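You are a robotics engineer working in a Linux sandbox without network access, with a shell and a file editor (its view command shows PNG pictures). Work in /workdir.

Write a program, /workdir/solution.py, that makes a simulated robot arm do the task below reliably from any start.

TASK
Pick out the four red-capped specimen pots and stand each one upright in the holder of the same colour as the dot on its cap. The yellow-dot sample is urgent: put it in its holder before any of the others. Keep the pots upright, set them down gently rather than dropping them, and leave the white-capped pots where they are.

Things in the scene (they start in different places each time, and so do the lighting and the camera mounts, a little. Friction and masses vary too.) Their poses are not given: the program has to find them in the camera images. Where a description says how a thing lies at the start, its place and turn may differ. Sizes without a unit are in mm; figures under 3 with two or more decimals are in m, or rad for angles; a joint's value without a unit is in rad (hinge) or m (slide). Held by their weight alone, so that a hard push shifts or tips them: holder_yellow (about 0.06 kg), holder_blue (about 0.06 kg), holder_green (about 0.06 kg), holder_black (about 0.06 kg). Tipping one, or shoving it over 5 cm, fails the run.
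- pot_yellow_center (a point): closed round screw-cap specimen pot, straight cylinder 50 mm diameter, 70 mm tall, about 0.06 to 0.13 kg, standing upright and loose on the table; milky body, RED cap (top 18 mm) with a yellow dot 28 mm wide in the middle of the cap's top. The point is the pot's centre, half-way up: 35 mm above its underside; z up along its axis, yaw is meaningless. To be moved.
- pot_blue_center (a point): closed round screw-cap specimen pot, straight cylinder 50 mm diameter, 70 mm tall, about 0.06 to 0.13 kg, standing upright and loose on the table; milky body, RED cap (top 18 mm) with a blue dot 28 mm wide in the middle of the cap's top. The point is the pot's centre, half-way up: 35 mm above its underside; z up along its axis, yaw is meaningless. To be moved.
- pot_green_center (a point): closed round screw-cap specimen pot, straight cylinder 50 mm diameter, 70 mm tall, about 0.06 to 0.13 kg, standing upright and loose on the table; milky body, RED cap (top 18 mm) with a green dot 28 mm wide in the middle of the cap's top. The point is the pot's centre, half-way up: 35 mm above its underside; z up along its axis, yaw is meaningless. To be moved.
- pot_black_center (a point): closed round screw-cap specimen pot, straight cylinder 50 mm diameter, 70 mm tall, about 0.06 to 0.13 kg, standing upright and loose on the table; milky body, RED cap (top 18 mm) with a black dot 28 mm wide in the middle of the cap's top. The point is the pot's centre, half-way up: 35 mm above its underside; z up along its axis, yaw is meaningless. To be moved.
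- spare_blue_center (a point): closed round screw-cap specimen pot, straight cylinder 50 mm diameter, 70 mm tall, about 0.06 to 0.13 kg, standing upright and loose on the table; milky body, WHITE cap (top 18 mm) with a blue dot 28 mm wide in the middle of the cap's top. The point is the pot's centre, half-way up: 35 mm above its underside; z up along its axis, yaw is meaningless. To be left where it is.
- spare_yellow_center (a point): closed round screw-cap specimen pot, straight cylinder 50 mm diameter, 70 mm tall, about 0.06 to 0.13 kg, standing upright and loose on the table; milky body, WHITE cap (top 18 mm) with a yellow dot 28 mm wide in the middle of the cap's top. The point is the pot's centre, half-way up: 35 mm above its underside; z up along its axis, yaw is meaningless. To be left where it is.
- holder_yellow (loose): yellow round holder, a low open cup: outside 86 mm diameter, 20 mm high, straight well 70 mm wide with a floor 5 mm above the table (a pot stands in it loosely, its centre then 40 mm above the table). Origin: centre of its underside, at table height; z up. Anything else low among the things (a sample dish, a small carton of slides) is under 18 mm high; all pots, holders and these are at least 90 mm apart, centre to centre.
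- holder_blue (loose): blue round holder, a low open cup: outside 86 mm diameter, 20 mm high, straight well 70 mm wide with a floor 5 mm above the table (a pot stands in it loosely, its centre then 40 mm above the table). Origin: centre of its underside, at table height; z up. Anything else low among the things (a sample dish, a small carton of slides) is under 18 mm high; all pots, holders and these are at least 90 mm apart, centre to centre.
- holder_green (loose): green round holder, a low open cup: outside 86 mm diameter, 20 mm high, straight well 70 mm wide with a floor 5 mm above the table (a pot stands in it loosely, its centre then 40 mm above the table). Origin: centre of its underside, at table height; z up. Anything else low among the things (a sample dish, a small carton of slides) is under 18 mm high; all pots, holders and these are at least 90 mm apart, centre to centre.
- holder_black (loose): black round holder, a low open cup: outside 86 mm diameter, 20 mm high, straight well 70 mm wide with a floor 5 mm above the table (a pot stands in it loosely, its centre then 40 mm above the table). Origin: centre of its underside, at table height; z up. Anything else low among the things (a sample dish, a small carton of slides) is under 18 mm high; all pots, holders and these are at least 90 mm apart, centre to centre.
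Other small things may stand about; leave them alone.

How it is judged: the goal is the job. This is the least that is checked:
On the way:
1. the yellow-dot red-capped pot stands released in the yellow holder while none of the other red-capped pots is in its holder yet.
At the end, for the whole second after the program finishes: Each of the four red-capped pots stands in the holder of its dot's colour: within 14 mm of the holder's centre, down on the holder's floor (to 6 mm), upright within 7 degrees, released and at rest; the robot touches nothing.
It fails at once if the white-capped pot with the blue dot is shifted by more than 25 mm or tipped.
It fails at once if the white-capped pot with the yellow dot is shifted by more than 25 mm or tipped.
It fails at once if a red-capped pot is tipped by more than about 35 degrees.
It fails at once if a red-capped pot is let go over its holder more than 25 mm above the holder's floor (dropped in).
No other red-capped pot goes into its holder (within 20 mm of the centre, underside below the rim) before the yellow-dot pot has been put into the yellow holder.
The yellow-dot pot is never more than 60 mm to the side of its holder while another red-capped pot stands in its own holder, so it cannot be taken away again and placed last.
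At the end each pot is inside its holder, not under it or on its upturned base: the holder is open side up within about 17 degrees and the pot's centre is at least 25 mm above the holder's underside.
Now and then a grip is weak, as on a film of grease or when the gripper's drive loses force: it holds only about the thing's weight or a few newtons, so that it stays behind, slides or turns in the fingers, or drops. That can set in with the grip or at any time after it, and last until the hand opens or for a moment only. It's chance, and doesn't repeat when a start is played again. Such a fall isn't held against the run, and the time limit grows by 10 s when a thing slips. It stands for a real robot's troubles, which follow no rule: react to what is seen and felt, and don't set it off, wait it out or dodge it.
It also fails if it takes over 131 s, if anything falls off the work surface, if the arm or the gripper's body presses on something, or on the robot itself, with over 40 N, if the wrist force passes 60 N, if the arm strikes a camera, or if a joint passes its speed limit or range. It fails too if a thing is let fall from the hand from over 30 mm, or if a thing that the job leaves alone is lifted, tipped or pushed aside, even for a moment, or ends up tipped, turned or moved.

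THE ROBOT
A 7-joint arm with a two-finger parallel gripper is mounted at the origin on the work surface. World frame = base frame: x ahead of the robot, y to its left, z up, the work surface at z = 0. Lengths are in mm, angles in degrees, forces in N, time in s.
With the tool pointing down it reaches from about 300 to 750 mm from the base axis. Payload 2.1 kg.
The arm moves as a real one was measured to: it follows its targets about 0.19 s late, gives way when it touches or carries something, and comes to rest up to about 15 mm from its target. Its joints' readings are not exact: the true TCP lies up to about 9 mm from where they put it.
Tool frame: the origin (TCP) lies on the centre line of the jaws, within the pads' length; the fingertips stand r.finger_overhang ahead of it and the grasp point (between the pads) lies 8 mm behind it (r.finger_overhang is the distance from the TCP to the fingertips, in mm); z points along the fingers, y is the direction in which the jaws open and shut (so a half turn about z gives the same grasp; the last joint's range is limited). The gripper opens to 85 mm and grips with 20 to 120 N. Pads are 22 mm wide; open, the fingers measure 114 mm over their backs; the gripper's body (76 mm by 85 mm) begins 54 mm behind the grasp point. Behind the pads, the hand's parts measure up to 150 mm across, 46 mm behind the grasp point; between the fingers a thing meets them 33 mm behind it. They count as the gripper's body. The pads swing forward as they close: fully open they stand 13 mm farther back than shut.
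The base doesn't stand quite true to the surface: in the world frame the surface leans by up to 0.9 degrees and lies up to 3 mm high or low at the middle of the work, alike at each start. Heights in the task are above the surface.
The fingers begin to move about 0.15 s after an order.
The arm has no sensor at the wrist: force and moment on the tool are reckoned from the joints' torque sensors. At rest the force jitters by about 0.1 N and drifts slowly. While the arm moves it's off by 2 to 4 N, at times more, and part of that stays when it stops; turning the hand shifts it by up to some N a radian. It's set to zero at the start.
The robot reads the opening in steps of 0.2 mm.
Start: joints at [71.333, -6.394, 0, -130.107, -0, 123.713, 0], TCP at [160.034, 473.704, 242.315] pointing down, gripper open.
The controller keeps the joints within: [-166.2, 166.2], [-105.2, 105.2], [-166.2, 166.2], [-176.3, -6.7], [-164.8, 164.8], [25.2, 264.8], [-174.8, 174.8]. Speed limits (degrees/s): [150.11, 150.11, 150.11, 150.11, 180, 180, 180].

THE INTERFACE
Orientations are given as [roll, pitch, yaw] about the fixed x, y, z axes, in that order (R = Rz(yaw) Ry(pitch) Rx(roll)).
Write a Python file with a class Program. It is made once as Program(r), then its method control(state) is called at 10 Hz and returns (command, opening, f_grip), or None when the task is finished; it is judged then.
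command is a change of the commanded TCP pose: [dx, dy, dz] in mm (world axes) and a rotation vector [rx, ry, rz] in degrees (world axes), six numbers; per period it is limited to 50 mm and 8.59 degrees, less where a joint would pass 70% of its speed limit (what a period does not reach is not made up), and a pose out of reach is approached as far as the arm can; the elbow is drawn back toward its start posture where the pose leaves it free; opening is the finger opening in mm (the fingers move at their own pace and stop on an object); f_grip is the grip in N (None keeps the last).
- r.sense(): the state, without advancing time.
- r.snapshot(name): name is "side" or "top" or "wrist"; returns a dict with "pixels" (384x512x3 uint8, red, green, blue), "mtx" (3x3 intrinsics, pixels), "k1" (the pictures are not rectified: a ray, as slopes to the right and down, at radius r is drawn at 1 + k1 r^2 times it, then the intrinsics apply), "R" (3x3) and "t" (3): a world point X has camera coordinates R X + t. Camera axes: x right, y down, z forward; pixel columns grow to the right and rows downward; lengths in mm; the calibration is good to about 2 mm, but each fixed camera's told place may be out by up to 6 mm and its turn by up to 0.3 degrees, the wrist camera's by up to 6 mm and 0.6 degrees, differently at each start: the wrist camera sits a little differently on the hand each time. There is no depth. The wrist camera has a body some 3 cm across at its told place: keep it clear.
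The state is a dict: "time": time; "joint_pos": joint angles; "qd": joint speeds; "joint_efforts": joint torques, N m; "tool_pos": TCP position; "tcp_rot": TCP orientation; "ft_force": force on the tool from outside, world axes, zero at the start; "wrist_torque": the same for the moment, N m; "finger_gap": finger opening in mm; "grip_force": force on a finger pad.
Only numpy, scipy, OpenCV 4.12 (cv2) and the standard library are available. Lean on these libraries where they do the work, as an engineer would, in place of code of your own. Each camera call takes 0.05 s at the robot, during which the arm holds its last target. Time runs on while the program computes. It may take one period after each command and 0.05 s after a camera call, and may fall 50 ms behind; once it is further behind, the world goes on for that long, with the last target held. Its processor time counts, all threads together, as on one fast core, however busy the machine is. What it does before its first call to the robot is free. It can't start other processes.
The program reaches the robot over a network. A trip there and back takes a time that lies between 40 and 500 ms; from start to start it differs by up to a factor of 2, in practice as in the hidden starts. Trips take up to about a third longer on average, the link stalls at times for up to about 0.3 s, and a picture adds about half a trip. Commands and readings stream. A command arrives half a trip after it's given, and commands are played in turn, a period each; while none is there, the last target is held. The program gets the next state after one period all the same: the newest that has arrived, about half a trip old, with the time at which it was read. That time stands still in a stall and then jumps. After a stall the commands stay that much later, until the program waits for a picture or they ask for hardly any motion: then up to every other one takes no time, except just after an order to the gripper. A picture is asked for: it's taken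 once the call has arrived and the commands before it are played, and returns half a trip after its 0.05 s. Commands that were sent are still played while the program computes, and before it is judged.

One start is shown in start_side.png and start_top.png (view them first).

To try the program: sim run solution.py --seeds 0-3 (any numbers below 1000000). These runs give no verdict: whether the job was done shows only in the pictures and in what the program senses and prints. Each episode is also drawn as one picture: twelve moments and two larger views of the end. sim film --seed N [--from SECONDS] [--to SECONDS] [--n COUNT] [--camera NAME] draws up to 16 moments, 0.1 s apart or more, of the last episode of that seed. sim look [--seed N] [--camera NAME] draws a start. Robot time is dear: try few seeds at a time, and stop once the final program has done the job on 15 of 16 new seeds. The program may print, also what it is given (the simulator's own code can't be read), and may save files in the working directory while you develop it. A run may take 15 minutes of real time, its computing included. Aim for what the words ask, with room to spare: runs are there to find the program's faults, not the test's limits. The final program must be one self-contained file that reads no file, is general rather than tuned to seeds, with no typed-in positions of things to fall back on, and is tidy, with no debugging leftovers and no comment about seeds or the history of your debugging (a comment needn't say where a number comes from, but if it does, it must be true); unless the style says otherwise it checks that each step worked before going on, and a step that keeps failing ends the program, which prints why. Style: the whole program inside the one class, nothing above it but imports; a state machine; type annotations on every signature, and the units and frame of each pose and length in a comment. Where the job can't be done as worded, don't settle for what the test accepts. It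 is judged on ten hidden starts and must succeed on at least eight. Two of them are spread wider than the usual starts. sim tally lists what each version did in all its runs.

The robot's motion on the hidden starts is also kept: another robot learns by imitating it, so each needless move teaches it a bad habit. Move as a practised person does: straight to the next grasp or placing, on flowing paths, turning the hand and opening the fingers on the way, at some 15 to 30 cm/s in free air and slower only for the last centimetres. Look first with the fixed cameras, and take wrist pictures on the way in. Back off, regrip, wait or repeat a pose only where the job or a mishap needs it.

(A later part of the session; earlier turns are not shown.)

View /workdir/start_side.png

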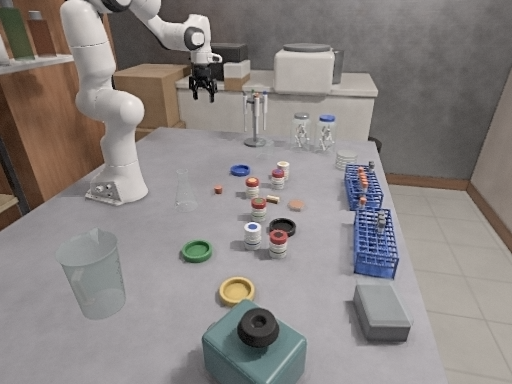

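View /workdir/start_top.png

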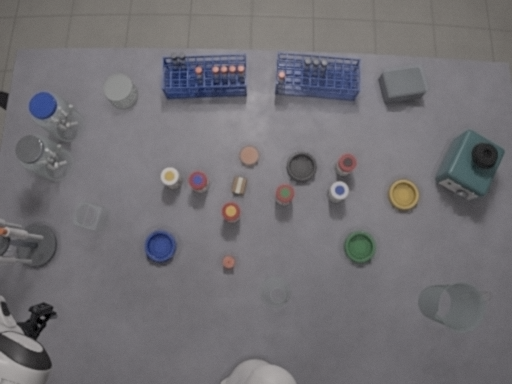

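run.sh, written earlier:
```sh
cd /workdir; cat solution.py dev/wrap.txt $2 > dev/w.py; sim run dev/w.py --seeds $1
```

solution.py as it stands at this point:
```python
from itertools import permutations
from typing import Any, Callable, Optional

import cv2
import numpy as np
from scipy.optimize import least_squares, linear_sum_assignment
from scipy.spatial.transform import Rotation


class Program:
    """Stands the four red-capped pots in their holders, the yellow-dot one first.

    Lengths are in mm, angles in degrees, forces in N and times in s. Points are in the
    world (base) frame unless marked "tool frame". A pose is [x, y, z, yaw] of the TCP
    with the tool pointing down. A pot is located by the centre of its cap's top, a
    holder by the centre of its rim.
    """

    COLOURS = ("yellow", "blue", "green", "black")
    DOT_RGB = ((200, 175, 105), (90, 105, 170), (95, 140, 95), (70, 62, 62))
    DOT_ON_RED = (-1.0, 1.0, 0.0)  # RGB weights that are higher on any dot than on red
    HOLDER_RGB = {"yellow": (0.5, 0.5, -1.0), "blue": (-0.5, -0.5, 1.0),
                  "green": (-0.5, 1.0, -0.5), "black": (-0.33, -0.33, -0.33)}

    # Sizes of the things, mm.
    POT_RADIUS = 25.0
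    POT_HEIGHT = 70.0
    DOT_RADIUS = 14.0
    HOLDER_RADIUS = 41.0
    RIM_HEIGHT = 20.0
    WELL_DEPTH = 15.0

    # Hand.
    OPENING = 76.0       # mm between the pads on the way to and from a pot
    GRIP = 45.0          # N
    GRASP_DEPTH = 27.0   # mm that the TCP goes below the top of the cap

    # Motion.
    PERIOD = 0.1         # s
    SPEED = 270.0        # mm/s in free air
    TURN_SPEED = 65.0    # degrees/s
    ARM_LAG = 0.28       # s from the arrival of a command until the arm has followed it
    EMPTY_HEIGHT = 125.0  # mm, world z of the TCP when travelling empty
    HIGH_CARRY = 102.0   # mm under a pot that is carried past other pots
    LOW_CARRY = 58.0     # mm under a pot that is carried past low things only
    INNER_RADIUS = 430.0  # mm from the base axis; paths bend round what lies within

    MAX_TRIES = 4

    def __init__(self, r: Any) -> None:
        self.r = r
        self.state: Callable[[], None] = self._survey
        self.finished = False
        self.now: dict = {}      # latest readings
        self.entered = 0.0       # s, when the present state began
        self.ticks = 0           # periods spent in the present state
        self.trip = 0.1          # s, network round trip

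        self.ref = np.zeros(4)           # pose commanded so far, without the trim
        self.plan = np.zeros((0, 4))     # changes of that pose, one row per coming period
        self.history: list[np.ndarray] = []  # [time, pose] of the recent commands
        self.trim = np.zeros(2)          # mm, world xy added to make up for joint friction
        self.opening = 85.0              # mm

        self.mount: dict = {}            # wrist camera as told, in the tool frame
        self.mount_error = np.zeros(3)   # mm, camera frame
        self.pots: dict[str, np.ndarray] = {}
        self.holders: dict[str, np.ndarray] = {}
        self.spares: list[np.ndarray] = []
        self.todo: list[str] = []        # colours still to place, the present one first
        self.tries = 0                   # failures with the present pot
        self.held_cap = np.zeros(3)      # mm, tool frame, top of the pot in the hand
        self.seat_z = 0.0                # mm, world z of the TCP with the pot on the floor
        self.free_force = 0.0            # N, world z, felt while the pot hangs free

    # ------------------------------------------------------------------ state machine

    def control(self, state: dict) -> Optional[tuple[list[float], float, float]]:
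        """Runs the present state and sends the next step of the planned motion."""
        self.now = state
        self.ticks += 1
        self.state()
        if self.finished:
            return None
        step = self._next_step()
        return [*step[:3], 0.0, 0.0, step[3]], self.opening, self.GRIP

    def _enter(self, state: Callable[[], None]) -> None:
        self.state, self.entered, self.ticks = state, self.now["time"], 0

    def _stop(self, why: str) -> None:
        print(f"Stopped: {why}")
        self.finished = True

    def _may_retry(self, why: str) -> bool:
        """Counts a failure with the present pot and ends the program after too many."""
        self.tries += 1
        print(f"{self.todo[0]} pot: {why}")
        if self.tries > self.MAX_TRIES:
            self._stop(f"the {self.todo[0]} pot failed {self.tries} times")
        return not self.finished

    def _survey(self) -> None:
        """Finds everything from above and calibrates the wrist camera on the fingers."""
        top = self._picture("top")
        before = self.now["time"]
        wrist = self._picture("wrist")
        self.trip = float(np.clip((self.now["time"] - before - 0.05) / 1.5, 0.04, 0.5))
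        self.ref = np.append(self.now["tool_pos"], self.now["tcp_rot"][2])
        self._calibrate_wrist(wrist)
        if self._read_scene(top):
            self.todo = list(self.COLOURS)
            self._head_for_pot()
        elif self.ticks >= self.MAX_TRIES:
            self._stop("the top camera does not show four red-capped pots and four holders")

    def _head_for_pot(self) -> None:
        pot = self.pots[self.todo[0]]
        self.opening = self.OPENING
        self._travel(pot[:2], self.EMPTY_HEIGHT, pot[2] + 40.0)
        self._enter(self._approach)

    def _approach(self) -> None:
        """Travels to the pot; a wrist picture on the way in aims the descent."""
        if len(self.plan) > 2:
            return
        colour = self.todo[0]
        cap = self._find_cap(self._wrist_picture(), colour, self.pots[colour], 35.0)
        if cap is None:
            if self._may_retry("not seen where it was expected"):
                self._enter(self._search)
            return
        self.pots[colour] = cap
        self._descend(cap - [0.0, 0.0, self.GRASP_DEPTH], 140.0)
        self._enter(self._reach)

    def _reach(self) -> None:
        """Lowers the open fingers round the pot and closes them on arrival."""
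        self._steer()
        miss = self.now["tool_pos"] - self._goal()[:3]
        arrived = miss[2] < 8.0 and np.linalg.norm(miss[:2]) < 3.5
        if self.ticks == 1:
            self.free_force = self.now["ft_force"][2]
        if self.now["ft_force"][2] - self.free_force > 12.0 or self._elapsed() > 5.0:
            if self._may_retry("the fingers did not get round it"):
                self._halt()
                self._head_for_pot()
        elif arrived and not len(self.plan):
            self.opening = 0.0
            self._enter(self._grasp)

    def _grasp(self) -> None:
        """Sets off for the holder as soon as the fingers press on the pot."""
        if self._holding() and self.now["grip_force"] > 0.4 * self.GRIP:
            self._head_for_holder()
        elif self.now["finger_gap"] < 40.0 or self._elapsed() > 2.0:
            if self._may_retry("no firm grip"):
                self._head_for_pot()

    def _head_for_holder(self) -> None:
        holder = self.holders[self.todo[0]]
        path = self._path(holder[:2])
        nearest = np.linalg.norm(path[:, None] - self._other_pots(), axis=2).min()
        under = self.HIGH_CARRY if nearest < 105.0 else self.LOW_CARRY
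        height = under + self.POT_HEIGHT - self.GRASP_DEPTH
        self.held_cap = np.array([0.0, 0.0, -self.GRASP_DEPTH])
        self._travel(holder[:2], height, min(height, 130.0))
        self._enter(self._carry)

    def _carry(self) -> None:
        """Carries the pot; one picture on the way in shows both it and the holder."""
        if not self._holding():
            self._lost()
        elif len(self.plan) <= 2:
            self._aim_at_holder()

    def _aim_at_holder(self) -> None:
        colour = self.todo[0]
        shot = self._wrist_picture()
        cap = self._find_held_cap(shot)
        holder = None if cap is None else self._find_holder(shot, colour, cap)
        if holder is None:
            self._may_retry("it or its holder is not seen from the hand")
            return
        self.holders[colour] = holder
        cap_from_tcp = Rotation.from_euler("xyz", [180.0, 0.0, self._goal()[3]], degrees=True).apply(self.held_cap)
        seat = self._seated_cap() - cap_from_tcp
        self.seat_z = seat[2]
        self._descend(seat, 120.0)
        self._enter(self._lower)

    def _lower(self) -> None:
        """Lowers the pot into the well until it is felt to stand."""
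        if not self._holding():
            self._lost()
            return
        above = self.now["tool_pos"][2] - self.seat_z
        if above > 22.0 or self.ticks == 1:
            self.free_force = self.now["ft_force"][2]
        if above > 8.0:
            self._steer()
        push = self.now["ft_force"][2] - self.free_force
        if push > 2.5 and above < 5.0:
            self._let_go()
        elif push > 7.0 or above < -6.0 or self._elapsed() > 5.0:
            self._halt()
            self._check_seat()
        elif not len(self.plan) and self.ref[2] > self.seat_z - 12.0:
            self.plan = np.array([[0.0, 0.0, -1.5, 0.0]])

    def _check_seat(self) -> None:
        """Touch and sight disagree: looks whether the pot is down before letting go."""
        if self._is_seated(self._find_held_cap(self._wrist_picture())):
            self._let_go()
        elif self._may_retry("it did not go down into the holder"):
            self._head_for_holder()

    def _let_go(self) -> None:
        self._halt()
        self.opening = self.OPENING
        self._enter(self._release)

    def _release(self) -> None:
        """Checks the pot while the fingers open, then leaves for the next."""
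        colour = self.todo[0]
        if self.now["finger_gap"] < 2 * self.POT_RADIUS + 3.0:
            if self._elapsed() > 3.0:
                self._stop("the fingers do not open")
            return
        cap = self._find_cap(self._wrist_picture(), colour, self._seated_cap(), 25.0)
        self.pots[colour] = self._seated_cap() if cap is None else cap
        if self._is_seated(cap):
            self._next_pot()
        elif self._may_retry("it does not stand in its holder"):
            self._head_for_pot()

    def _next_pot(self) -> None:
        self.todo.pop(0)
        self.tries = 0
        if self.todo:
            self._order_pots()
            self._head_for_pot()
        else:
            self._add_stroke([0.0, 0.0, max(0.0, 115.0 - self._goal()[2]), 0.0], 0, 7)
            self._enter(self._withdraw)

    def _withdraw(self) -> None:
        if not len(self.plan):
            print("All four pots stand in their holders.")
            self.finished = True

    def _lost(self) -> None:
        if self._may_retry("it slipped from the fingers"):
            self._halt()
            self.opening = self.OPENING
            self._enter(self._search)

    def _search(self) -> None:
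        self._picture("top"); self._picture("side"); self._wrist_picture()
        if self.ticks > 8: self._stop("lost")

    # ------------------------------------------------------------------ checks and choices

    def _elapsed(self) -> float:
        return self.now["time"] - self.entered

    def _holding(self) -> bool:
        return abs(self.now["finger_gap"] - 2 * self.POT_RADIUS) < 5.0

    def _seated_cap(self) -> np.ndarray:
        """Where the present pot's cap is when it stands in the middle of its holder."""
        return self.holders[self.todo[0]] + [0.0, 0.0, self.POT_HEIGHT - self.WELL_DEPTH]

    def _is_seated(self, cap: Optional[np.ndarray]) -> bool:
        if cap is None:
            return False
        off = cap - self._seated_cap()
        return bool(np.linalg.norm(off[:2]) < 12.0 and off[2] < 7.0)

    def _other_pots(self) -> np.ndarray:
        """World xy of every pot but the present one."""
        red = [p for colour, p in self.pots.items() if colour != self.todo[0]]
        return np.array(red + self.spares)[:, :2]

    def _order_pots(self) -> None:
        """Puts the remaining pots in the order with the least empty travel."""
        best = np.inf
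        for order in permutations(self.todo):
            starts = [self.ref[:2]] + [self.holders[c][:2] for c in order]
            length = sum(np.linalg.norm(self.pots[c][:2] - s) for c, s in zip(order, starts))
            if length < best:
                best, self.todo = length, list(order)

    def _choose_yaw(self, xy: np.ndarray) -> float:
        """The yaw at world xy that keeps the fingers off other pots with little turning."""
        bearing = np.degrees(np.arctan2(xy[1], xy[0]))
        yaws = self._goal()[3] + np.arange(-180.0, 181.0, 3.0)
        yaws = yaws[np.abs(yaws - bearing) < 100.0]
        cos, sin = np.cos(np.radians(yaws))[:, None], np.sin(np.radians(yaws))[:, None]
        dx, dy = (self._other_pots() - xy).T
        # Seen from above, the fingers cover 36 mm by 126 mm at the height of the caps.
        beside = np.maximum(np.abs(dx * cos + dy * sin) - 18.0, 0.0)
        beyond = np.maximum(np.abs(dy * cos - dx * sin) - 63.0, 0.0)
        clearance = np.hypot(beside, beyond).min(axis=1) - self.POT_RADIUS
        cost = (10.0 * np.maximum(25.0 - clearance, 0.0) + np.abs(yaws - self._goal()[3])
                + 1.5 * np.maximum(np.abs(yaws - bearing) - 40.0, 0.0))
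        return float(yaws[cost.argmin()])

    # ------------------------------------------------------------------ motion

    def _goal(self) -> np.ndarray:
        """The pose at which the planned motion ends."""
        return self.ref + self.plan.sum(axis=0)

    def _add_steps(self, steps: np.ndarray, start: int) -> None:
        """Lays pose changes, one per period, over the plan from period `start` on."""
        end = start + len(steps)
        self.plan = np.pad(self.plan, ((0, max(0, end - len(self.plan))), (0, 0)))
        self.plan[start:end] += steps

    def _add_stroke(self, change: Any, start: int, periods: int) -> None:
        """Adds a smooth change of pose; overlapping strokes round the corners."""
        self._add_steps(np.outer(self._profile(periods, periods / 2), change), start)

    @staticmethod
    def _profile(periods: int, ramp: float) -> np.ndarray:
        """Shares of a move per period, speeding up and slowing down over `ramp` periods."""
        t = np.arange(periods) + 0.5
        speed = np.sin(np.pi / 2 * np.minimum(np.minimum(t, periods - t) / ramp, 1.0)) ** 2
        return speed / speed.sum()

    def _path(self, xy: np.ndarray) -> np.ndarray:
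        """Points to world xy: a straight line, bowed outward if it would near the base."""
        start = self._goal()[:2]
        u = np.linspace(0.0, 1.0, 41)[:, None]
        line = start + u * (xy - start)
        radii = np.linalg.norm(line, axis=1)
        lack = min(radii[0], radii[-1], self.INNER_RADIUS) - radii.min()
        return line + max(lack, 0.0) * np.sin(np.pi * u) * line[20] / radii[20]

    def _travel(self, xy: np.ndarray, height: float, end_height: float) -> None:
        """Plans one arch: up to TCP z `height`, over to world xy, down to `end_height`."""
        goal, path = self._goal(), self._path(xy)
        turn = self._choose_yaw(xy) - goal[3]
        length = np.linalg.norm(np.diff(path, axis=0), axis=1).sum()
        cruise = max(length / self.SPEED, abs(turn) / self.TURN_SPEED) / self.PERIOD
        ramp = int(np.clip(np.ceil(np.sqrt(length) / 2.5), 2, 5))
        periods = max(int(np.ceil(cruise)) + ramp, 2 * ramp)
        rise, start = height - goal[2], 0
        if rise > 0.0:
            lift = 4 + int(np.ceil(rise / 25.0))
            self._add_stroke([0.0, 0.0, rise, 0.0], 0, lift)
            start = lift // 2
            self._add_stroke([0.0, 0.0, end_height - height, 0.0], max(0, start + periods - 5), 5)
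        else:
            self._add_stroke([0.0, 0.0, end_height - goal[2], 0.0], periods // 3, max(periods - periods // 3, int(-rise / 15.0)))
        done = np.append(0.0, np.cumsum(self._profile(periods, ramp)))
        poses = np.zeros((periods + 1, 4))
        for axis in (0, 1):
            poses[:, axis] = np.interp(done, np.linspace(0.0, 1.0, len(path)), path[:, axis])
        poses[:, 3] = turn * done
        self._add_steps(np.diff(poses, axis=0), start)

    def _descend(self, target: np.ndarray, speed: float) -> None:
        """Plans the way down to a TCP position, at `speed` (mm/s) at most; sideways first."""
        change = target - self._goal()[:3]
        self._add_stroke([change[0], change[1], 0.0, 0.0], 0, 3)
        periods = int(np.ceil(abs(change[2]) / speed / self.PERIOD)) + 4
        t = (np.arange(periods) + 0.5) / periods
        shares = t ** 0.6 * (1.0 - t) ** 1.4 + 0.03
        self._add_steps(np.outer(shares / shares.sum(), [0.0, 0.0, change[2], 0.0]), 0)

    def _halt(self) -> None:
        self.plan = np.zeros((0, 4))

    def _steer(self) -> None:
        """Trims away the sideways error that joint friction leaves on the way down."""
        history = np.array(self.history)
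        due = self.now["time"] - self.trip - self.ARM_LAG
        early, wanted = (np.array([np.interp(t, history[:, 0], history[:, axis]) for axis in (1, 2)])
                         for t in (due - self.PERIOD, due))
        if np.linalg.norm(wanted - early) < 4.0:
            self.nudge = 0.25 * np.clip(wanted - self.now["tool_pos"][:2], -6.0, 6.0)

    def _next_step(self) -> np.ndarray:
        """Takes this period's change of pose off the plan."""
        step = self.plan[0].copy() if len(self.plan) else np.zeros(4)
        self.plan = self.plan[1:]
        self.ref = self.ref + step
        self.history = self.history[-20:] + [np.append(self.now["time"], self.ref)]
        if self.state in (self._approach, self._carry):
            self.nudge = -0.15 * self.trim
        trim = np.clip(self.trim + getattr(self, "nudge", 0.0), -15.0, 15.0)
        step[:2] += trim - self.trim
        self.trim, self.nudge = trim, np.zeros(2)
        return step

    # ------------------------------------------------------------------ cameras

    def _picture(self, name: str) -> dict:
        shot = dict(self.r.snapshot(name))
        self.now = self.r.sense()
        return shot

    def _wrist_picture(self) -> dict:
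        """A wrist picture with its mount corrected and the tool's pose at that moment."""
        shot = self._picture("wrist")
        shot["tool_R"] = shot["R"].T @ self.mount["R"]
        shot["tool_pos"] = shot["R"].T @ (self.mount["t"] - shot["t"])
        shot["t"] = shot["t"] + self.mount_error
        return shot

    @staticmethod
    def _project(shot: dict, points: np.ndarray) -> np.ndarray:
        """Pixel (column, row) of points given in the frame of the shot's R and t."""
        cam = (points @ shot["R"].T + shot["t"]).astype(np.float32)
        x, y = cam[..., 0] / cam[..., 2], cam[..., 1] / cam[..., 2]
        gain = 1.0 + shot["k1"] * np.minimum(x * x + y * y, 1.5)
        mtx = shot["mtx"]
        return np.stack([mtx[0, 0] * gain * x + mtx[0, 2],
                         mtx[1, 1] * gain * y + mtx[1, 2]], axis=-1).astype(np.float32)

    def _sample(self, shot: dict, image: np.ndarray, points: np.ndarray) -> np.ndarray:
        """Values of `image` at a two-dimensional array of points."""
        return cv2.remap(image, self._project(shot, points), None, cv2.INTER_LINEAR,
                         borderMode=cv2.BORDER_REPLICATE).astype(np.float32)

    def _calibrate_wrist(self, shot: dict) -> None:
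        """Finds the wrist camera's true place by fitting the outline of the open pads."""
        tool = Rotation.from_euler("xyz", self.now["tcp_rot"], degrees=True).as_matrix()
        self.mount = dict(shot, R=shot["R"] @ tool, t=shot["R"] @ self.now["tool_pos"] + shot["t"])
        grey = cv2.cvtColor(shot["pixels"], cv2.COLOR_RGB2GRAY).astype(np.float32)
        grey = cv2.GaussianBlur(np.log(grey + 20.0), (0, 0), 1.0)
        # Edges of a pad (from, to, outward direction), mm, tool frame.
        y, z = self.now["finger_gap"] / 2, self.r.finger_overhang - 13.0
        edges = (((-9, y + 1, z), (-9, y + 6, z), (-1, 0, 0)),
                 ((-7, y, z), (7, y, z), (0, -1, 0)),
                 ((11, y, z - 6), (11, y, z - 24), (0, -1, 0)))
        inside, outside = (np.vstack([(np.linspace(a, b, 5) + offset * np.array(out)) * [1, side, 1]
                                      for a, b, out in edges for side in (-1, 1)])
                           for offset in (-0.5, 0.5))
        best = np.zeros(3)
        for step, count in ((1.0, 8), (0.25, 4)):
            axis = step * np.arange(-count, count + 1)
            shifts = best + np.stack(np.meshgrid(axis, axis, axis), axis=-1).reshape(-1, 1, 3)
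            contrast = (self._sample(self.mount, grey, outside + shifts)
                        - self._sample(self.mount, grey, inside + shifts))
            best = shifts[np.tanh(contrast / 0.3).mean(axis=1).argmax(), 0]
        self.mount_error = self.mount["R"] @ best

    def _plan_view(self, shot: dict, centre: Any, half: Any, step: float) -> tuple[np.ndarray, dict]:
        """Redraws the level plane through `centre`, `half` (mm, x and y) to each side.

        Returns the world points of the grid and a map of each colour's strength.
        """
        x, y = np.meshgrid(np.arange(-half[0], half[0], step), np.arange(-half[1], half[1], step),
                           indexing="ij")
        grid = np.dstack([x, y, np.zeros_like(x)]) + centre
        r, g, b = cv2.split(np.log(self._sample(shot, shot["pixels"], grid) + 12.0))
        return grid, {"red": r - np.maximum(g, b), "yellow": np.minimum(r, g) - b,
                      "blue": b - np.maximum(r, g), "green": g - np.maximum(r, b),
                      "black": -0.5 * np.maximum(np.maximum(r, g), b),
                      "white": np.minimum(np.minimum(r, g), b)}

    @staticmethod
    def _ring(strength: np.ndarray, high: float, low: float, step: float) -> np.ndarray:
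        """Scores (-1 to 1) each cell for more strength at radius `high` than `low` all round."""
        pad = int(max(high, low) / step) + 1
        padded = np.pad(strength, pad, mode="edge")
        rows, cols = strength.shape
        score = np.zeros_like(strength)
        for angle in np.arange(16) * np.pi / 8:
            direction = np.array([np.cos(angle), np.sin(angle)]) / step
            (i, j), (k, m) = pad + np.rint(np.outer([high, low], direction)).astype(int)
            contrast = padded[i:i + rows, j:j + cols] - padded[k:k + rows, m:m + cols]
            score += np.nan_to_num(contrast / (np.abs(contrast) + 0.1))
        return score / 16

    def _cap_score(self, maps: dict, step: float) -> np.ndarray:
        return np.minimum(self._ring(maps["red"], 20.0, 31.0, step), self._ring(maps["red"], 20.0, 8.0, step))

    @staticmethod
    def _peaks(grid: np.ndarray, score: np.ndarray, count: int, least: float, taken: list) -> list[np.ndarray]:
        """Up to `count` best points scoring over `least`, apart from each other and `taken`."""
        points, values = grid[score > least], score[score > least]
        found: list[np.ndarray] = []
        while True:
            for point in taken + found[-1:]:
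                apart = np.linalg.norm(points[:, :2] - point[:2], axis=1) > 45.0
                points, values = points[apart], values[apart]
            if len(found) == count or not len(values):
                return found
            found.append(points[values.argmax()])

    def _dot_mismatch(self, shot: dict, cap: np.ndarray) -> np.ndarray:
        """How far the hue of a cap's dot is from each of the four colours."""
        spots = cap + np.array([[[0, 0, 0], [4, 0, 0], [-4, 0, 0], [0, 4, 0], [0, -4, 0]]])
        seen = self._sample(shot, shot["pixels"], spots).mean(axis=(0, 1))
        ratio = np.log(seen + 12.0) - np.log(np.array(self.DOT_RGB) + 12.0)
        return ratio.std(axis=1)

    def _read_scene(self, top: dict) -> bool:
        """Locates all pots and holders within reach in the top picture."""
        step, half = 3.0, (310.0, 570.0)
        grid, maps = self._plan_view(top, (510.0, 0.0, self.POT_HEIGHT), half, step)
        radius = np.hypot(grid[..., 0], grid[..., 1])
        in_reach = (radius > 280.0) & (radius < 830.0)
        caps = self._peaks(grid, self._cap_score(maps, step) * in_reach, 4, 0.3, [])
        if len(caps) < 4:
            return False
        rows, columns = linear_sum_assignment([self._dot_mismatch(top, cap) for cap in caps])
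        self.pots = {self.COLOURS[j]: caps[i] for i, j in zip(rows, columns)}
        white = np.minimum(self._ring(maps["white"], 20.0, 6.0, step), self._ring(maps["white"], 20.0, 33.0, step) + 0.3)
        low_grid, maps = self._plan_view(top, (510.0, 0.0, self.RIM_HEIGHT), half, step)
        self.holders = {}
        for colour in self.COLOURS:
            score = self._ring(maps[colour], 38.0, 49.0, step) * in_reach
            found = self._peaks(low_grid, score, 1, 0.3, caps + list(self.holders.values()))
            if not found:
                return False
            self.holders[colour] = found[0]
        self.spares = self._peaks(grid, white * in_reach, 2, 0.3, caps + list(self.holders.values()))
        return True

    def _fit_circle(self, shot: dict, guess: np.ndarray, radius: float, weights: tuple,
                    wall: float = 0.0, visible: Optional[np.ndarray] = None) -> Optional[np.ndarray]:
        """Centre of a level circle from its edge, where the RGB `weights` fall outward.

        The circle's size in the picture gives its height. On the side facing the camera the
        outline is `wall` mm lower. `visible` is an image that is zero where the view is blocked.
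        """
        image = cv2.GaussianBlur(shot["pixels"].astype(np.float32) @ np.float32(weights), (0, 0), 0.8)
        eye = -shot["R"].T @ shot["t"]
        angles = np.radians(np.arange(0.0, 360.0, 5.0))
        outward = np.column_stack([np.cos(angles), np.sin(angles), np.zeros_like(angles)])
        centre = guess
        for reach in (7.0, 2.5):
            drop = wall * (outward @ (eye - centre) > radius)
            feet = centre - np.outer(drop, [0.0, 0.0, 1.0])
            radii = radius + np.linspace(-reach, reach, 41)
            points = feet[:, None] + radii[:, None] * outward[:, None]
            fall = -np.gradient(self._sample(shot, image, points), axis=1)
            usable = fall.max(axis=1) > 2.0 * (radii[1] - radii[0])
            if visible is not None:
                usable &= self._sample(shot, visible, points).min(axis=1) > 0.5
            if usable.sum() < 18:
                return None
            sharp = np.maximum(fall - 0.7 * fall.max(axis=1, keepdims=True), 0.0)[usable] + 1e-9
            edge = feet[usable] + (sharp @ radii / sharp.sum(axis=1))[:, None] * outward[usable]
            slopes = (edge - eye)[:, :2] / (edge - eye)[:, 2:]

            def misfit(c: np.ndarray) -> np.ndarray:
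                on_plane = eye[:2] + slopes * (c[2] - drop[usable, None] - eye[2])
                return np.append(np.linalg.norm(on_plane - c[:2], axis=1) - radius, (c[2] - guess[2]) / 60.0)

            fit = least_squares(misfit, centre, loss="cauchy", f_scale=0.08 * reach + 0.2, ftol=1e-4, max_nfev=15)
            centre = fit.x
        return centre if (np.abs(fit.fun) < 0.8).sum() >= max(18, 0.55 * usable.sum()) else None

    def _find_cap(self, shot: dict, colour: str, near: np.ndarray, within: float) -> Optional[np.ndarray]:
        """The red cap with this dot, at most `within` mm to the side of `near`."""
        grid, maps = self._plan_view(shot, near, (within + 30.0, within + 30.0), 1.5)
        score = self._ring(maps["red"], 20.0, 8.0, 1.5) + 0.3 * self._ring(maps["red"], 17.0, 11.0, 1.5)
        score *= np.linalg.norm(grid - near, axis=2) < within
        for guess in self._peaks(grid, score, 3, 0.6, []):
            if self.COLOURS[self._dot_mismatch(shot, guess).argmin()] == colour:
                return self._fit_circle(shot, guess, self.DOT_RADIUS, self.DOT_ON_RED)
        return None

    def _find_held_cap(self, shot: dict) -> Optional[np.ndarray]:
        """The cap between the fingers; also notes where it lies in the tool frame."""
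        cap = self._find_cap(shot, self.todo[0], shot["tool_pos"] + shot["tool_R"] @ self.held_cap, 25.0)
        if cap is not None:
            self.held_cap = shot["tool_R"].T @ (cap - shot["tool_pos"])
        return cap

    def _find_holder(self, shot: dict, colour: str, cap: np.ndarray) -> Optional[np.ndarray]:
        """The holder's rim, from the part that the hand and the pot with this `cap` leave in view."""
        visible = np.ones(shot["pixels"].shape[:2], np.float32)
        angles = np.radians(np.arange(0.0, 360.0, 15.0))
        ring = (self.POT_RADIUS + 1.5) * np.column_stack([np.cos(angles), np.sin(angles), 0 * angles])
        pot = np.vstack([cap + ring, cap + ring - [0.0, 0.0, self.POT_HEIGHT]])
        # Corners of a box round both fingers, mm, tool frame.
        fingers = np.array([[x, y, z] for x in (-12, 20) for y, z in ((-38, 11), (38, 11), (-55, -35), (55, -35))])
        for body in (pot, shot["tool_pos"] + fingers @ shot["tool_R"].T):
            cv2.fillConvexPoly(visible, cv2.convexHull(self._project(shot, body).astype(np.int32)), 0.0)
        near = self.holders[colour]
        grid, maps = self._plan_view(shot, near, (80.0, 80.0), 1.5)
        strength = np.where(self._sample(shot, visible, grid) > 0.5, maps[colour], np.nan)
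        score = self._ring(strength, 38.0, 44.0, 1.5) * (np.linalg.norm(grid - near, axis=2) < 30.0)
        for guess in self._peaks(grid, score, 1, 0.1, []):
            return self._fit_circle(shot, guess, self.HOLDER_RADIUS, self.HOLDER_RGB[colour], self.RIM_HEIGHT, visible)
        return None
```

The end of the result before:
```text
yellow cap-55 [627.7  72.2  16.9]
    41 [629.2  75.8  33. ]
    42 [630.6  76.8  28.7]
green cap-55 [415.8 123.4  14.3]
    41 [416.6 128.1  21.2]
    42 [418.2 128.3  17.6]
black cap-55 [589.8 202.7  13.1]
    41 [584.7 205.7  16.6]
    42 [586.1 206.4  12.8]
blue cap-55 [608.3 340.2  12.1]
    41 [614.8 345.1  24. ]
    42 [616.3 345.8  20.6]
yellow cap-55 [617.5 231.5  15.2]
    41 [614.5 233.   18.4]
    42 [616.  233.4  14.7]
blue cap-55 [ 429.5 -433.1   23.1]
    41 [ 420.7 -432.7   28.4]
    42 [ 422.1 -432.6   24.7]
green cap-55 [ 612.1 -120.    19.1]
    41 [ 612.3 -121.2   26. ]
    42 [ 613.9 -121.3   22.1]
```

```bash
cd /workdir; cat > dev/off3.py <<'E'
import sys; sys.path.insert(0,'.')
from solution import *
import pickle
out=[]
for id in sys.argv[1:]:
    d=pickle.load(open(f'data/r{id}.pkl','rb')); p=Program(None); p.mount=d['mount']; p.mount_error=d['me']
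    def W(s):
        p._picture=lambda n: dict(s[3]); return p._wrist_picture()
    for s in d['S']:
        if s[2]!='_release': continue
        c=s[5][0]; w=W(s); cap=p._find_cap(w,c,w['tool_pos']+[0,0,27],25)
        if cap is None: continue
        p.HOLDER_RADIUS=42.3; p.holders[c]=cap-[0,0,55]; h=p._find_holder(w,c,cap)
        eye=-w['R'].T@w['t']; h=eye+(h-eye)*(cap[2]-55-eye[2])/(h[2]-eye[2])
        im=cv2.resize(w['pixels'][110:320,140:390,::-1],None,fx=2,fy=2,interpolation=cv2.INTER_CUBIC)
        a=np.radians(np.arange(0,360,4.)); ring=np.c_[np.cos(a),np.sin(a),0*a]
        for pts,col in((h+42.3*ring,(255,255,0)),(h+42.3*ring-[0,0,20],(255,0,255)),(cap+25*ring-[0,0,70],(0,0,0)),(cap+25*ring,(0,0,0))):
            for u in p._project(w,pts): cv2.circle(im,(int((u[0]-139.5)*2),int((u[1]-109.5)*2)),1,col,-1)
        out.append(im)
cv2.imwrite('pics/m.png',np.vstack([np.hstack(out[i:i+3]) for i in (0,3)]))
E
python3 dev/off3.py 374bd4d9 757d03f5
```

View /workdir/pics/m.png

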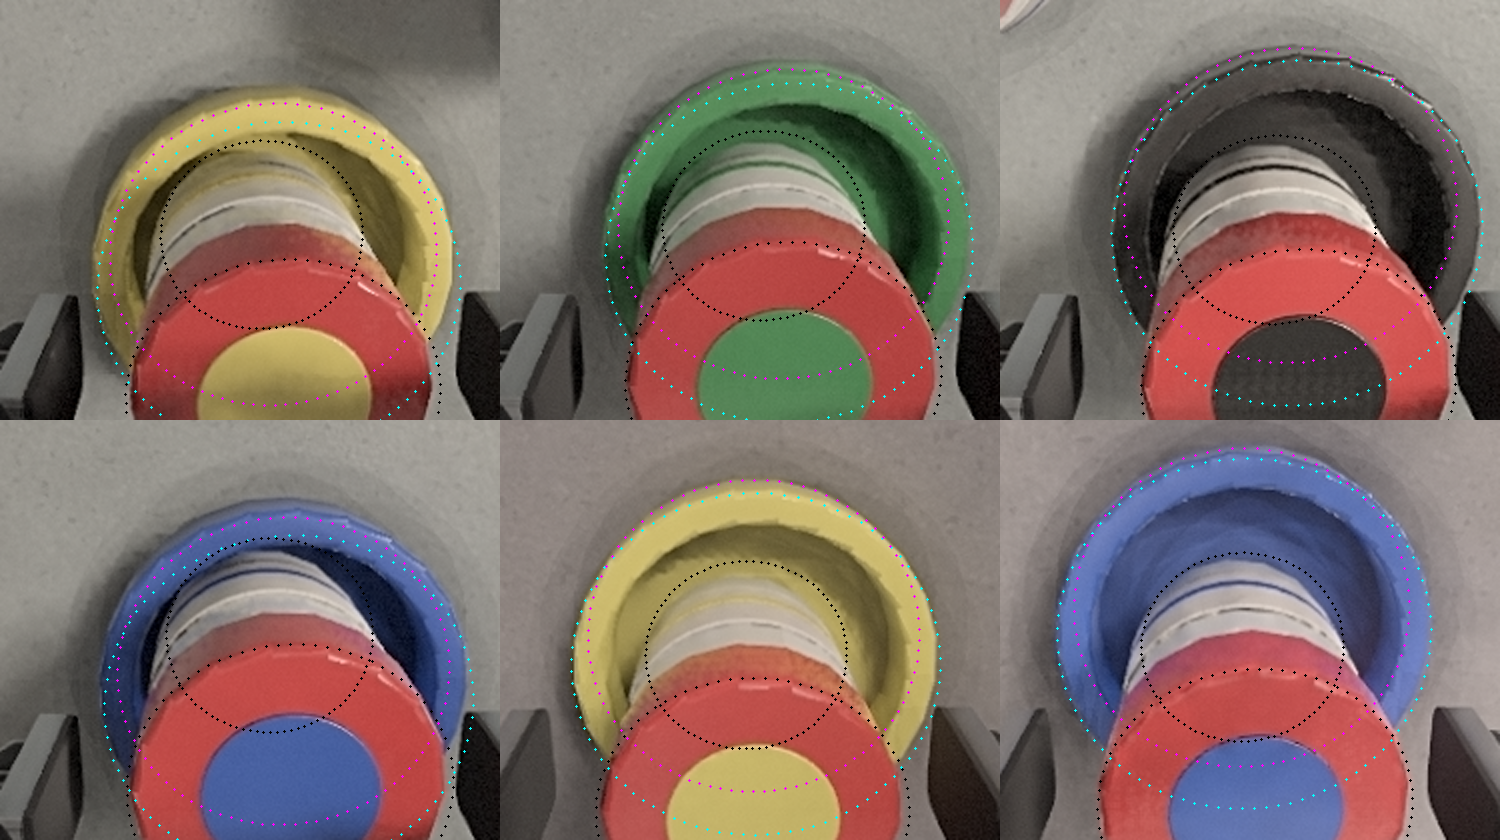

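```bash
cd /workdir; cat > dev/ed1.py <<'E'
import re
s=open('solution.py').read()
def rep(a,b):
    global s
    assert s.count(a)==1,(a,s.count(a)); s=s.replace(a,b)
def fn(name,new):
    global s
    m=re.search(r'    def %s\(.*?(?=\n    (?:def |@|# -----)|\Z)'%name,s,re.S); assert m,name
    s=s[:m.start()]+new.strip('\n')+'\n'+s[m.end():]
if __name__=='__main__':
  rep('HOLDER_RADIUS = 41.0','HOLDER_RADIUS = 42.5')
  rep('self._ring(strength, 38.0, 44.0, 1.5)','self._ring(strength, 39.0, 46.0, 1.5)')
  rep('''        self.trim = np.zeros(2)          # mm, world xy added to make up for joint friction
''','''        self.lead = 0.0                  # -1 after rising, +1 after descending
        self.trim = np.zeros(2)          # mm, world xy, learnt from the readings on the way down
        self.offset = np.zeros(2)        # mm, world xy, now added to the commanded pose
''')
  rep('pose commanded so far, without the trim','pose commanded so far, without the offset')
  rep('''        self.free_force = 0.0            # N, world z, felt while the pot hangs free
''','''        self.forces: list[float] = []    # N, world z, felt since the present state began
        self.surface: list[np.ndarray] = []  # measured points of the work surface
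        self.last: dict = {}             # the readings before the latest
''')
  rep('''        self.now = state
''','''        if self.now and state["time"] > self.now["time"]:
            self.last = self.now
        self.now = state
        self.forces.append(state["ft_force"][2])
''')
  rep('''self.now["time"], 0
''','''self.now["time"], 0
        self.forces = [self.now["ft_force"][2]]
''')
  rep("    INNER_RADIUS","""    HOVER = 45.0         # mm above the cap (TCP) or the surface (pot) for the wrist picture
    CREEP = 22.0         # mm/s while feeling for the holder's floor
    FRICTION_LEAD = 0.006  # share of the reach by which friction draws a descending hand in
    INNER_RADIUS""")
  rep('pot[2] + 40.0)','self._surface_z(pot) + self.POT_HEIGHT + self.HOVER)')
  rep('''        if len(self.plan) > 2:
            return
        colour''','''        if len(self.plan) > 1:
            return
        colour''')
  rep('''        self._descend(cap - [0.0, 0.0, self.GRASP_DEPTH], 140.0)
''','''        if not self.tries:
            self.surface.append(cap - [0.0, 0.0, self.POT_HEIGHT])
        self._descend(cap - [0.0, 0.0, self.GRASP_DEPTH], 130.0, 15.0)
''')
  fn('_reach','''
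    def _reach(self) -> None:
        """Lowers the open fingers round the pot and closes them on arrival."""
        miss = self.now["tool_pos"] - self._goal()[:3]
        if self._push() > 10.0 or self._elapsed() > 5.0:
            if self._may_retry("the fingers did not get round it"):
                self._halt()
                self._head_for_pot()
        elif not len(self.plan) and miss[2] < 14.0 and np.linalg.norm(miss[:2]) < 4.5:
            self.opening = 0.0
            self._enter(self._grasp)
        else:
            self._steer()
''')
  fn('_head_for_holder','''
    def _head_for_holder(self) -> None:
        holder = self.holders[self.todo[0]]
        nearest = np.linalg.norm(self._path(holder[:2])[:, None] - self._other_pots(), axis=2).min()
        under = self.HIGH_CARRY if nearest < 85.0 else self.LOW_CARRY
        hang = self.POT_HEIGHT + self.held_cap[2]
        ground = self._surface_z(holder)
        highest = max(ground, self._surface_z(self.ref))
        self._travel(holder[:2], highest + under + hang, ground + self.HOVER + hang)
        self._enter(self._carry)
''')
  rep('''            self._head_for_holder()
        elif self.now["finger_gap"] < 40.0''','''            self.held_cap = np.array([0.0, 0.0, -self.GRASP_DEPTH])
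            self._head_for_holder()
        elif self.now["finger_gap"] < 40.0''')
  rep('''        elif len(self.plan) <= 2:
            self._aim''','''        elif len(self.plan) <= 1:
            self._aim''')
  rep('self._descend(seat, 120.0)','self._descend(seat, 65.0, self.CREEP)')
  fn('_lower','''
    def _lower(self) -> None:
        """Lowers the pot into the well until it is felt to stand."""
        if not self._holding():
            self._lost()
            return
        miss = self.now["tool_pos"] - self.seat
        sinking = (self.last["tool_pos"][2] - self.now["tool_pos"][2]) / (self.now["time"] - self.last["time"])
        touching = self._push() > 8.0 or (self._push() > 2.2 and sinking < 12.0 and self.ticks > 4)
        if touching and miss[2] < 10.0 and np.linalg.norm(miss[:2]) < 7.0:
            self._let_go()
        elif touching or miss[2] < -18.0 or self._elapsed() > 6.0:
            self._ease_off()
            self._enter(self._check_seat)
        else:
            self._steer()
            if not len(self.plan):
                self.plan = np.array([[0.0, 0.0, -self.CREEP * self.PERIOD, 0.0]])
''')
  rep('self.seat_z = 0.0                # mm, world z of the TCP with the pot on the floor','self.seat = np.zeros(3)          # TCP position with the pot on the holder\'s floor')
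  rep('''        seat = self._seated_cap() - cap_from_tcp
        self.seat_z = seat[2]
        self._descend(seat,''','''        self.seat = self._seated_cap() - cap_from_tcp
        self._descend(self.seat,''')
  fn('_let_go','''
    def _let_go(self) -> None:
        self._ease_off()
        self.opening = self.OPENING
        self._enter(self._release)
''')
  fn('_release','''
    def _release(self) -> None:
        """Checks the pot while the fingers open, then leaves for the next."""
        if self.ticks < 2:
            return
        colour = self.todo[0]
        shot = self._wrist_picture()
        if self.now["finger_gap"] < 2 * self.POT_RADIUS:
            if self._elapsed() > 3.0:
                self._stop("the fingers do not open")
            return
        cap = self._find_held_cap(shot)
        self.pots[colour] = self._seated_cap() if cap is None else cap
        if self._is_seated(shot, cap):
            self.surface.append(cap - [0.0, 0.0, self.POT_HEIGHT + self.RIM_HEIGHT - self.WELL_DEPTH])
            self._next_pot()
        elif self._may_retry("it does not stand in its holder"):
            self._head_for_pot()
''')
  rep('''        if self._is_seated(self._find_held_cap(self._wrist_picture())):''','''        shot = self._wrist_picture()
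        if self._is_seated(shot, self._find_held_cap(shot)):''')
  fn('_is_seated','''
    def _is_seated(self, shot: dict, cap: Optional[np.ndarray]) -> bool:
        """Whether the pot with this cap is within the well and below the rim."""
        if cap is None:
            return False
        holder = self._find_holder(shot, self.todo[0], cap)
        if holder is not None:
            self.holders[self.todo[0]] = holder
        off = cap - self._seated_cap()
        return bool(np.linalg.norm(off[:2]) < 11.5 and off[2] < 14.0)

    def _push(self) -> float:
        """Upward force on the tool, N, beyond what is usual in the present state."""
        return self.forces[-1] - float(np.median(self.forces))

    def _surface_z(self, point: np.ndarray) -> float:
        """Height of the surface under a point: a plane through what was measured so far."""
        def terms(p: np.ndarray) -> list[float]:
            return [1.0, (p[0] - 550.0) / 400.0, p[1] / 400.0]

        rows = np.vstack([0.35 * np.eye(3)] + [terms(p) for p in self.surface])  # drawn toward z = 0
        heights = [0.0, 0.0, 0.0] + [p[2] for p in self.surface]
        return float(np.linalg.lstsq(rows, heights, rcond=None)[0] @ terms(point))
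''')
  fn('_travel','''
    def _travel(self, xy: np.ndarray, height: float, end_height: float) -> None:
        """Plans one arch: up to TCP z `height`, over to world xy, down to `end_height`."""
        goal, path = self._goal(), self._path(xy)
        turn = self._choose_yaw(xy) - goal[3]
        length = np.linalg.norm(np.diff(path, axis=0), axis=1).sum()
        if length < 25.0:
            height = end_height
        cruise = max(length / self.SPEED, abs(turn) / self.TURN_SPEED) / self.PERIOD
        ramp = int(np.clip(np.ceil(np.sqrt(length) / 2.5), 2, 5))
        periods = max(int(np.ceil(cruise)) + ramp, 2 * ramp)
        rise, start = height - goal[2], 0
        if rise > 0.0:
            lift = 2 + int(np.ceil(rise / 24.0))
            self._add_steps(np.outer(self._profile(lift, 2.0), [0.0, 0.0, rise, 0.0]), 0)
            start = lift - 3
            self._add_stroke([0.0, 0.0, end_height - height, 0.0], max(lift - 1, start + periods - 4), 5)
        else:
            fall = max(2 * periods // 3, int(-rise / 15.0), 5)
            self._add_stroke([0.0, 0.0, end_height - goal[2], 0.0], max(periods - fall, 0), fall)
        done = np.append(0.0, np.cumsum(self._profile(periods, ramp)))
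        poses = np.zeros((periods + 1, 4))
        for axis in (0, 1):
            poses[:, axis] = np.interp(done, np.linspace(0.0, 1.0, len(path)), path[:, axis])
        poses[:, 3] = turn * done
        self._add_steps(np.diff(poses, axis=0), start)
''')
  fn('_descend','''
    def _descend(self, target: np.ndarray, first: float, last: float) -> None:
        """Plans the way down to a TCP position, slowing from `first` to `last` (mm/s).

        The sideways part comes first; the larger it is, the more gently the descent starts.
        """
        change = target - self._goal()[:3]
        self._add_steps(np.outer([0.55, 0.35, 0.1], [change[0], change[1], 0.0, 0.0]), 0)
        periods = max(2, int(np.ceil(2 * abs(change[2]) / (first + last) / self.PERIOD)))
        easing = int(min(np.linalg.norm(change[:2]) / 6.0, 4.0))
        shares = np.append(np.linspace(0.0, first, easing + 2)[1:-1] * 0.6, np.linspace(first, last, periods))
        self._add_steps(np.outer(shares / shares.sum(), [0.0, 0.0, change[2], 0.0]), 0)
''')
  fn('_halt','''
    def _halt(self) -> None:
        self.plan = np.zeros((0, 4))

    def _ease_off(self) -> None:
        """Stops, and takes back what was commanded beyond the point of contact."""
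        self._halt()
        self._add_stroke([0.0, 0.0, max(0.0, self.now["tool_pos"][2] - self.ref[2]), 0.0], 0, 2)
''')
  rep('''            self.nudge = 0.25 * np.clip(wanted - self.now["tool_pos"][:2], -6.0, 6.0)
''','''            error = wanted - self.now["tool_pos"][:2]
            self.trim = np.clip(self.trim + 0.2 * np.clip(error - np.clip(error, -1.0, 1.0), -5.0, 5.0), -15.0, 15.0)
''')
  fn('_next_step','''
    def _next_step(self) -> np.ndarray:
        """Takes this period's change of pose off the plan and allows for friction."""
        step = self.plan[0].copy() if len(self.plan) else np.zeros(4)
        self.plan = self.plan[1:]
        self.ref = self.ref + step
        self.history = self.history[-20:] + [np.append(self.now["time"], self.ref)]
        if self.state in (self._approach, self._carry):
            self.trim *= 0.85
        if self.state != self._release:
            self.lead = float(np.clip(self.lead - step[2] / 25.0, -0.5, 1.0))
        offset = self.trim + self.lead * self.FRICTION_LEAD * self.ref[:2]
        step[:2] += offset - self.offset
        self.offset = offset
        return step
''')
  rep('''                    wall: float = 0.0, visible''','''                    z_doubt: float, wall: float = 0.0, visible''')
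  rep('(c[2] - guess[2]) / 60.0)','(c[2] - guess[2]) / z_doubt)')
  rep("self.DOT_RADIUS, self.DOT_ON_RED)","self.DOT_RADIUS, self.DOT_ON_RED, 60.0)")
  rep("self.HOLDER_RGB[colour], self.RIM_HEIGHT","self.HOLDER_RGB[colour], 0.01, self.RIM_HEIGHT")
  rep('''        near = self.holders[colour]
''','''        near = np.append(self.holders[colour][:2], self._surface_z(self.holders[colour]) + self.RIM_HEIGHT)
''')
  open('solution.py','w').write(s)
E
python3 dev/ed1.py
sed -i "s/s.seat_z,s.now\['ft_force'\]\[2\]-s.free_force/s.seat[2],s._push()/; s/def _is_seated(s,cap):/def _is_seated(s,shot,cap):/; s/        print('seat',None if cap is None else cap-s._seated_cap()); return super()._is_seated(cap)/        h=s._seated_cap(); o=super()._is_seated(shot,cap); print('seat',None if cap is None else cap-s._seated_cap(),'dh',s._seated_cap()-h); return o/; s/s.trim.copy()/s.offset.copy()/; s/'holder',s.holders\[s.todo\[0\]\],'above/'holder',s.holders[s.todo[0]],'miss',(s.now['tool_pos']-s.seat)[:2],'above/" dev/wrap.txt
time bash dev/run.sh 0-3
```

```text
seed 0: ran (35.69 s, 0.08 s of it while the program computed)
  peaks (forces smoothed over 0.04 s; joint_speed as a share of its limit): {'wrist_N': 7.32, 'joint_speed': 0.31}
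  printed:
    4.9 yellow grasp miss [-1.7  2.2  7.8] cap [673.9 -31.9  71.5] reach 1.1
    8.5    held [  0.7  -0.6 -24.1] holder [632.8  74.8  21.3] miss [-1.6 -1.5] above -4.2 push 8.7 lower 1.4 seat [-1.1 -4.5 -4.1] dh [-0.9  2.5  0. ]
    12.1 green grasp miss [-0.1  1.6  7. ] cap [ 666.2 -152.1   68.5] reach 1.2
    16.7    held [ -3.3  -0.6 -27. ] holder [419.3 126.6  18. ] miss [-0.1 -0.8] above -3.6 push 15.9 lower 1.5 seat [ 1.8 -3.1 -3.4] dh [-0.5  1.9  0. ]
    20.2 black grasp miss [-0.6 -1.2  8.9] cap [513.1 -49.8  65.9] reach 1.2
    24.9    held [ -4.5  -0.3 -28.5] holder [588.1 200.   17. ] miss [ 1.8 -0.7] above -2.2 push 2.4 lower 1.8 seat [ 1.   3.2 -3.8] dh [ 1.9 -1.9  0.1]
    28.4 blue grasp miss [-1.1  1.1  8.1] cap [533.7 119.9  64.6] reach 1.2
    33.0    held [ -2.1  -0.1 -28.2] holder [613.7 343.1  13.6] miss [ 2.3 -1.1] above -1.7 push 2.3 lower 1.7 seat [ 4.4  0.3 -1.3] dh [-2.1  0.8  0. ]
    All four pots stand in their holders.
    log 4f69bd77 trip 0.11 t 34.3
seed 1: ran (47.63 s, 0.16 s of it while the program computed)
  peaks (forces smoothed over 0.04 s; joint_speed as a share of its limit): {'wrist_N': 7.32, 'joint_speed': 0.41}
  printed:
    5.8 yellow grasp miss [-2.   3.5  6.4] cap [ 585.5 -368.7   77.2] reach 1.2
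    11.6    held [  0.3  -0.3 -24.2] holder [616.9 233.4  21.7] miss [ 0.8 -1.4] above -6.1 push 2.2 lower 1.9 seat [ 0.7 -2.7 -6.2] dh [-0.7  0.2  0.1]
    15.1 blue grasp miss [ 0.4 -1.6  6.8] cap [548.  391.3  59.1] reach 1.4
    21.7    held [ -4.8  -0.  -28.4] holder [ 423.1 -433.3   27.1] miss [0.8 0.6] above -1.9 push 3.4 lower 1.9 seat [ 3.9  0.7 -4.6] dh [-0.   0.6  0.6]
    26.4 green grasp miss [-0.7 -0.9  7.6] cap [429.7  70.5  65.2] reach 1.2
    31.0    held [ -3.7   0.  -27.4] holder [ 615.8 -122.3   20.7] miss [-0.4 -0.1] above -0.7 push 4.4 lower 1.8 seat [ 2.3 -0.9 -2.1] dh [-1.3  1.   0.6]
    34.4 black grasp miss [-1.5 -1.9  7.1] cap [528.  -58.6  67.5] reach 1.4
    !!! 36.7 _carry black pot: it or its holder is not seen from the hand
    seat [-0.   0.6 12.9] dh [0. 0. 0.]
    38.4    held [ -4.1   0.3 -27. ] holder [705.  -47.9  20. ] miss [-0.4  0.7] above 13.0 push 1.0 lower 0.3 seat [-6.9 10.2  9. ] dh [ 11.6 -13.5   0.2]
    !!! 38.8 _release black pot: it does not stand in its holder
    !!! 40.0 _approach black pot: not seen where it was expected
    Stopped: lost
    log 6a44e9c3 trip 0.09 t 45.7
seed 2: ran (39.08 s, 0.09 s of it while the program computed)
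  peaks (forces smoothed over 0.04 s; joint_speed as a share of its limit): {'wrist_N': 7.41, 'joint_speed': 0.35}
  printed:
    6.0 yellow grasp miss [-0.3  1.6  8.6] cap [ 549.5 -399.9   77.7] reach 1.1
    11.9    held [  0.9  -0.1 -24.2] holder [456.2 274.9  21.2] miss [ 1.9 -0.1] above -7.1 push 2.5 lower 1.6 seat [ 3.  -0.5 -7.1] dh [-1.  -0.4 -0. ]
    15.6 blue grasp miss [-2.5 -0.7  8.4] cap [654.6 116.6  62.5] reach 1.2
    19.2    held [ -3.4   0.1 -28.9] holder [661.6  -7.4  16.9] miss [2.5 0.6] above 0.4 push 3.5 lower 1.6 seat [ 4.2  1.1 -0.3] dh [-0.7  0.4  0.1]
    22.4 green grasp miss [-2.7  0.1  9.1] cap [ 696.5 -114.6   68.2] reach 1.1
    27.0    held [ -2.3   0.1 -27.4] holder [440.2 117.3  17.1] miss [ 1.7 -0.4] above -2.3 push 4.2 lower 1.6 seat [ 3.8 -0.6 -2.2] dh [-0.5  0.3 -0. ]
    31.6 black grasp miss [-2.1  0.9  7.9] cap [ 435.3 -330.7   70.3] reach 1.4
    !!! 34.6 _carry black pot: it or its holder is not seen from the hand
    36.5    held [ -3.7  -0.1 -27.4] holder [ 510.6 -106.4   18.9] miss [ 0.5 -0.6] above -0.3 push 5.8 lower 1.5 seat [ 1.7 -0.2 -0.5] dh [0. 0. 0.]
    All four pots stand in their holders.
    log 6a5f571b trip 0.12 t 37.6
seed 3: ran (35.05 s, 0.07 s of it while the program computed)
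  peaks (forces smoothed over 0.04 s; joint_speed as a share of its limit): {'wrist_N': 7.87, 'joint_speed': 0.38}
  printed:
    4.4 yellow grasp miss [-1.1 -0.1  6.8] cap [571.8  31.6  69.2] reach 1.1
    8.3    held [ -2.6  -0.3 -25.2] holder [545.3 220.1  19.3] miss [1.2 1.2] above -4.2 push 2.9 lower 1.7 seat [ 3.2  3.4 -5.3] dh [-1.2 -0.6 -0. ]
    11.3 black grasp miss [1.2 0.6 6.6] cap [592.  122.1  62.3] reach 1.1
    !!! 14.4 _carry black pot: it or its holder is not seen from the hand
    16.3    held [ -3.1  -0.3 -27.9] holder [ 588.1 -266.6   20.7] miss [2.  2.1] above 0.2 push 2.8 lower 1.6 seat [ 2.   1.9 -0.1] dh [0.7 0.6 0.1]
    19.5 green grasp miss [-1.  -0.8  5.7] cap [ 660.8 -198.8   68.7] reach 1.2
    23.8    held [ -0.3  -0.5 -26.8] holder [466.4  85.1  16.4] miss [ 2.  -0.4] above -1.8 push 3.7 lower 1.6 seat [ 3.3 -2.  -1.1] dh [-1.1  0.9 -0.1]
    27.2 blue grasp miss [-1.5 -0.8  6. ] cap [684.1 210.3  64.5] reach 1.1
    32.6    held [ -2.2  -0.3 -26.9] holder [ 347.4 -339.8   21.2] miss [ 0.8 -0.8] above 2.3 push 3.7 lower 1.4 seat [ 2.1 -2.8  1.8] dh [0.2 1.3 0. ]
    All four pots stand in their holders.
    log 49e9e895 trip 0.08 t 33.6
seed 0 drawn, picture: /workdir/pics/film_9_0.png
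seed 1 drawn, picture: /workdir/pics/film_9_1.png
seed 2 drawn, picture: /workdir/pics/film_9_2.png
seed 3 drawn, picture: /workdir/pics/film_9_3.png
4 run

real	1m50.937s
user	0m0.064s
sys	0m0.021s
```

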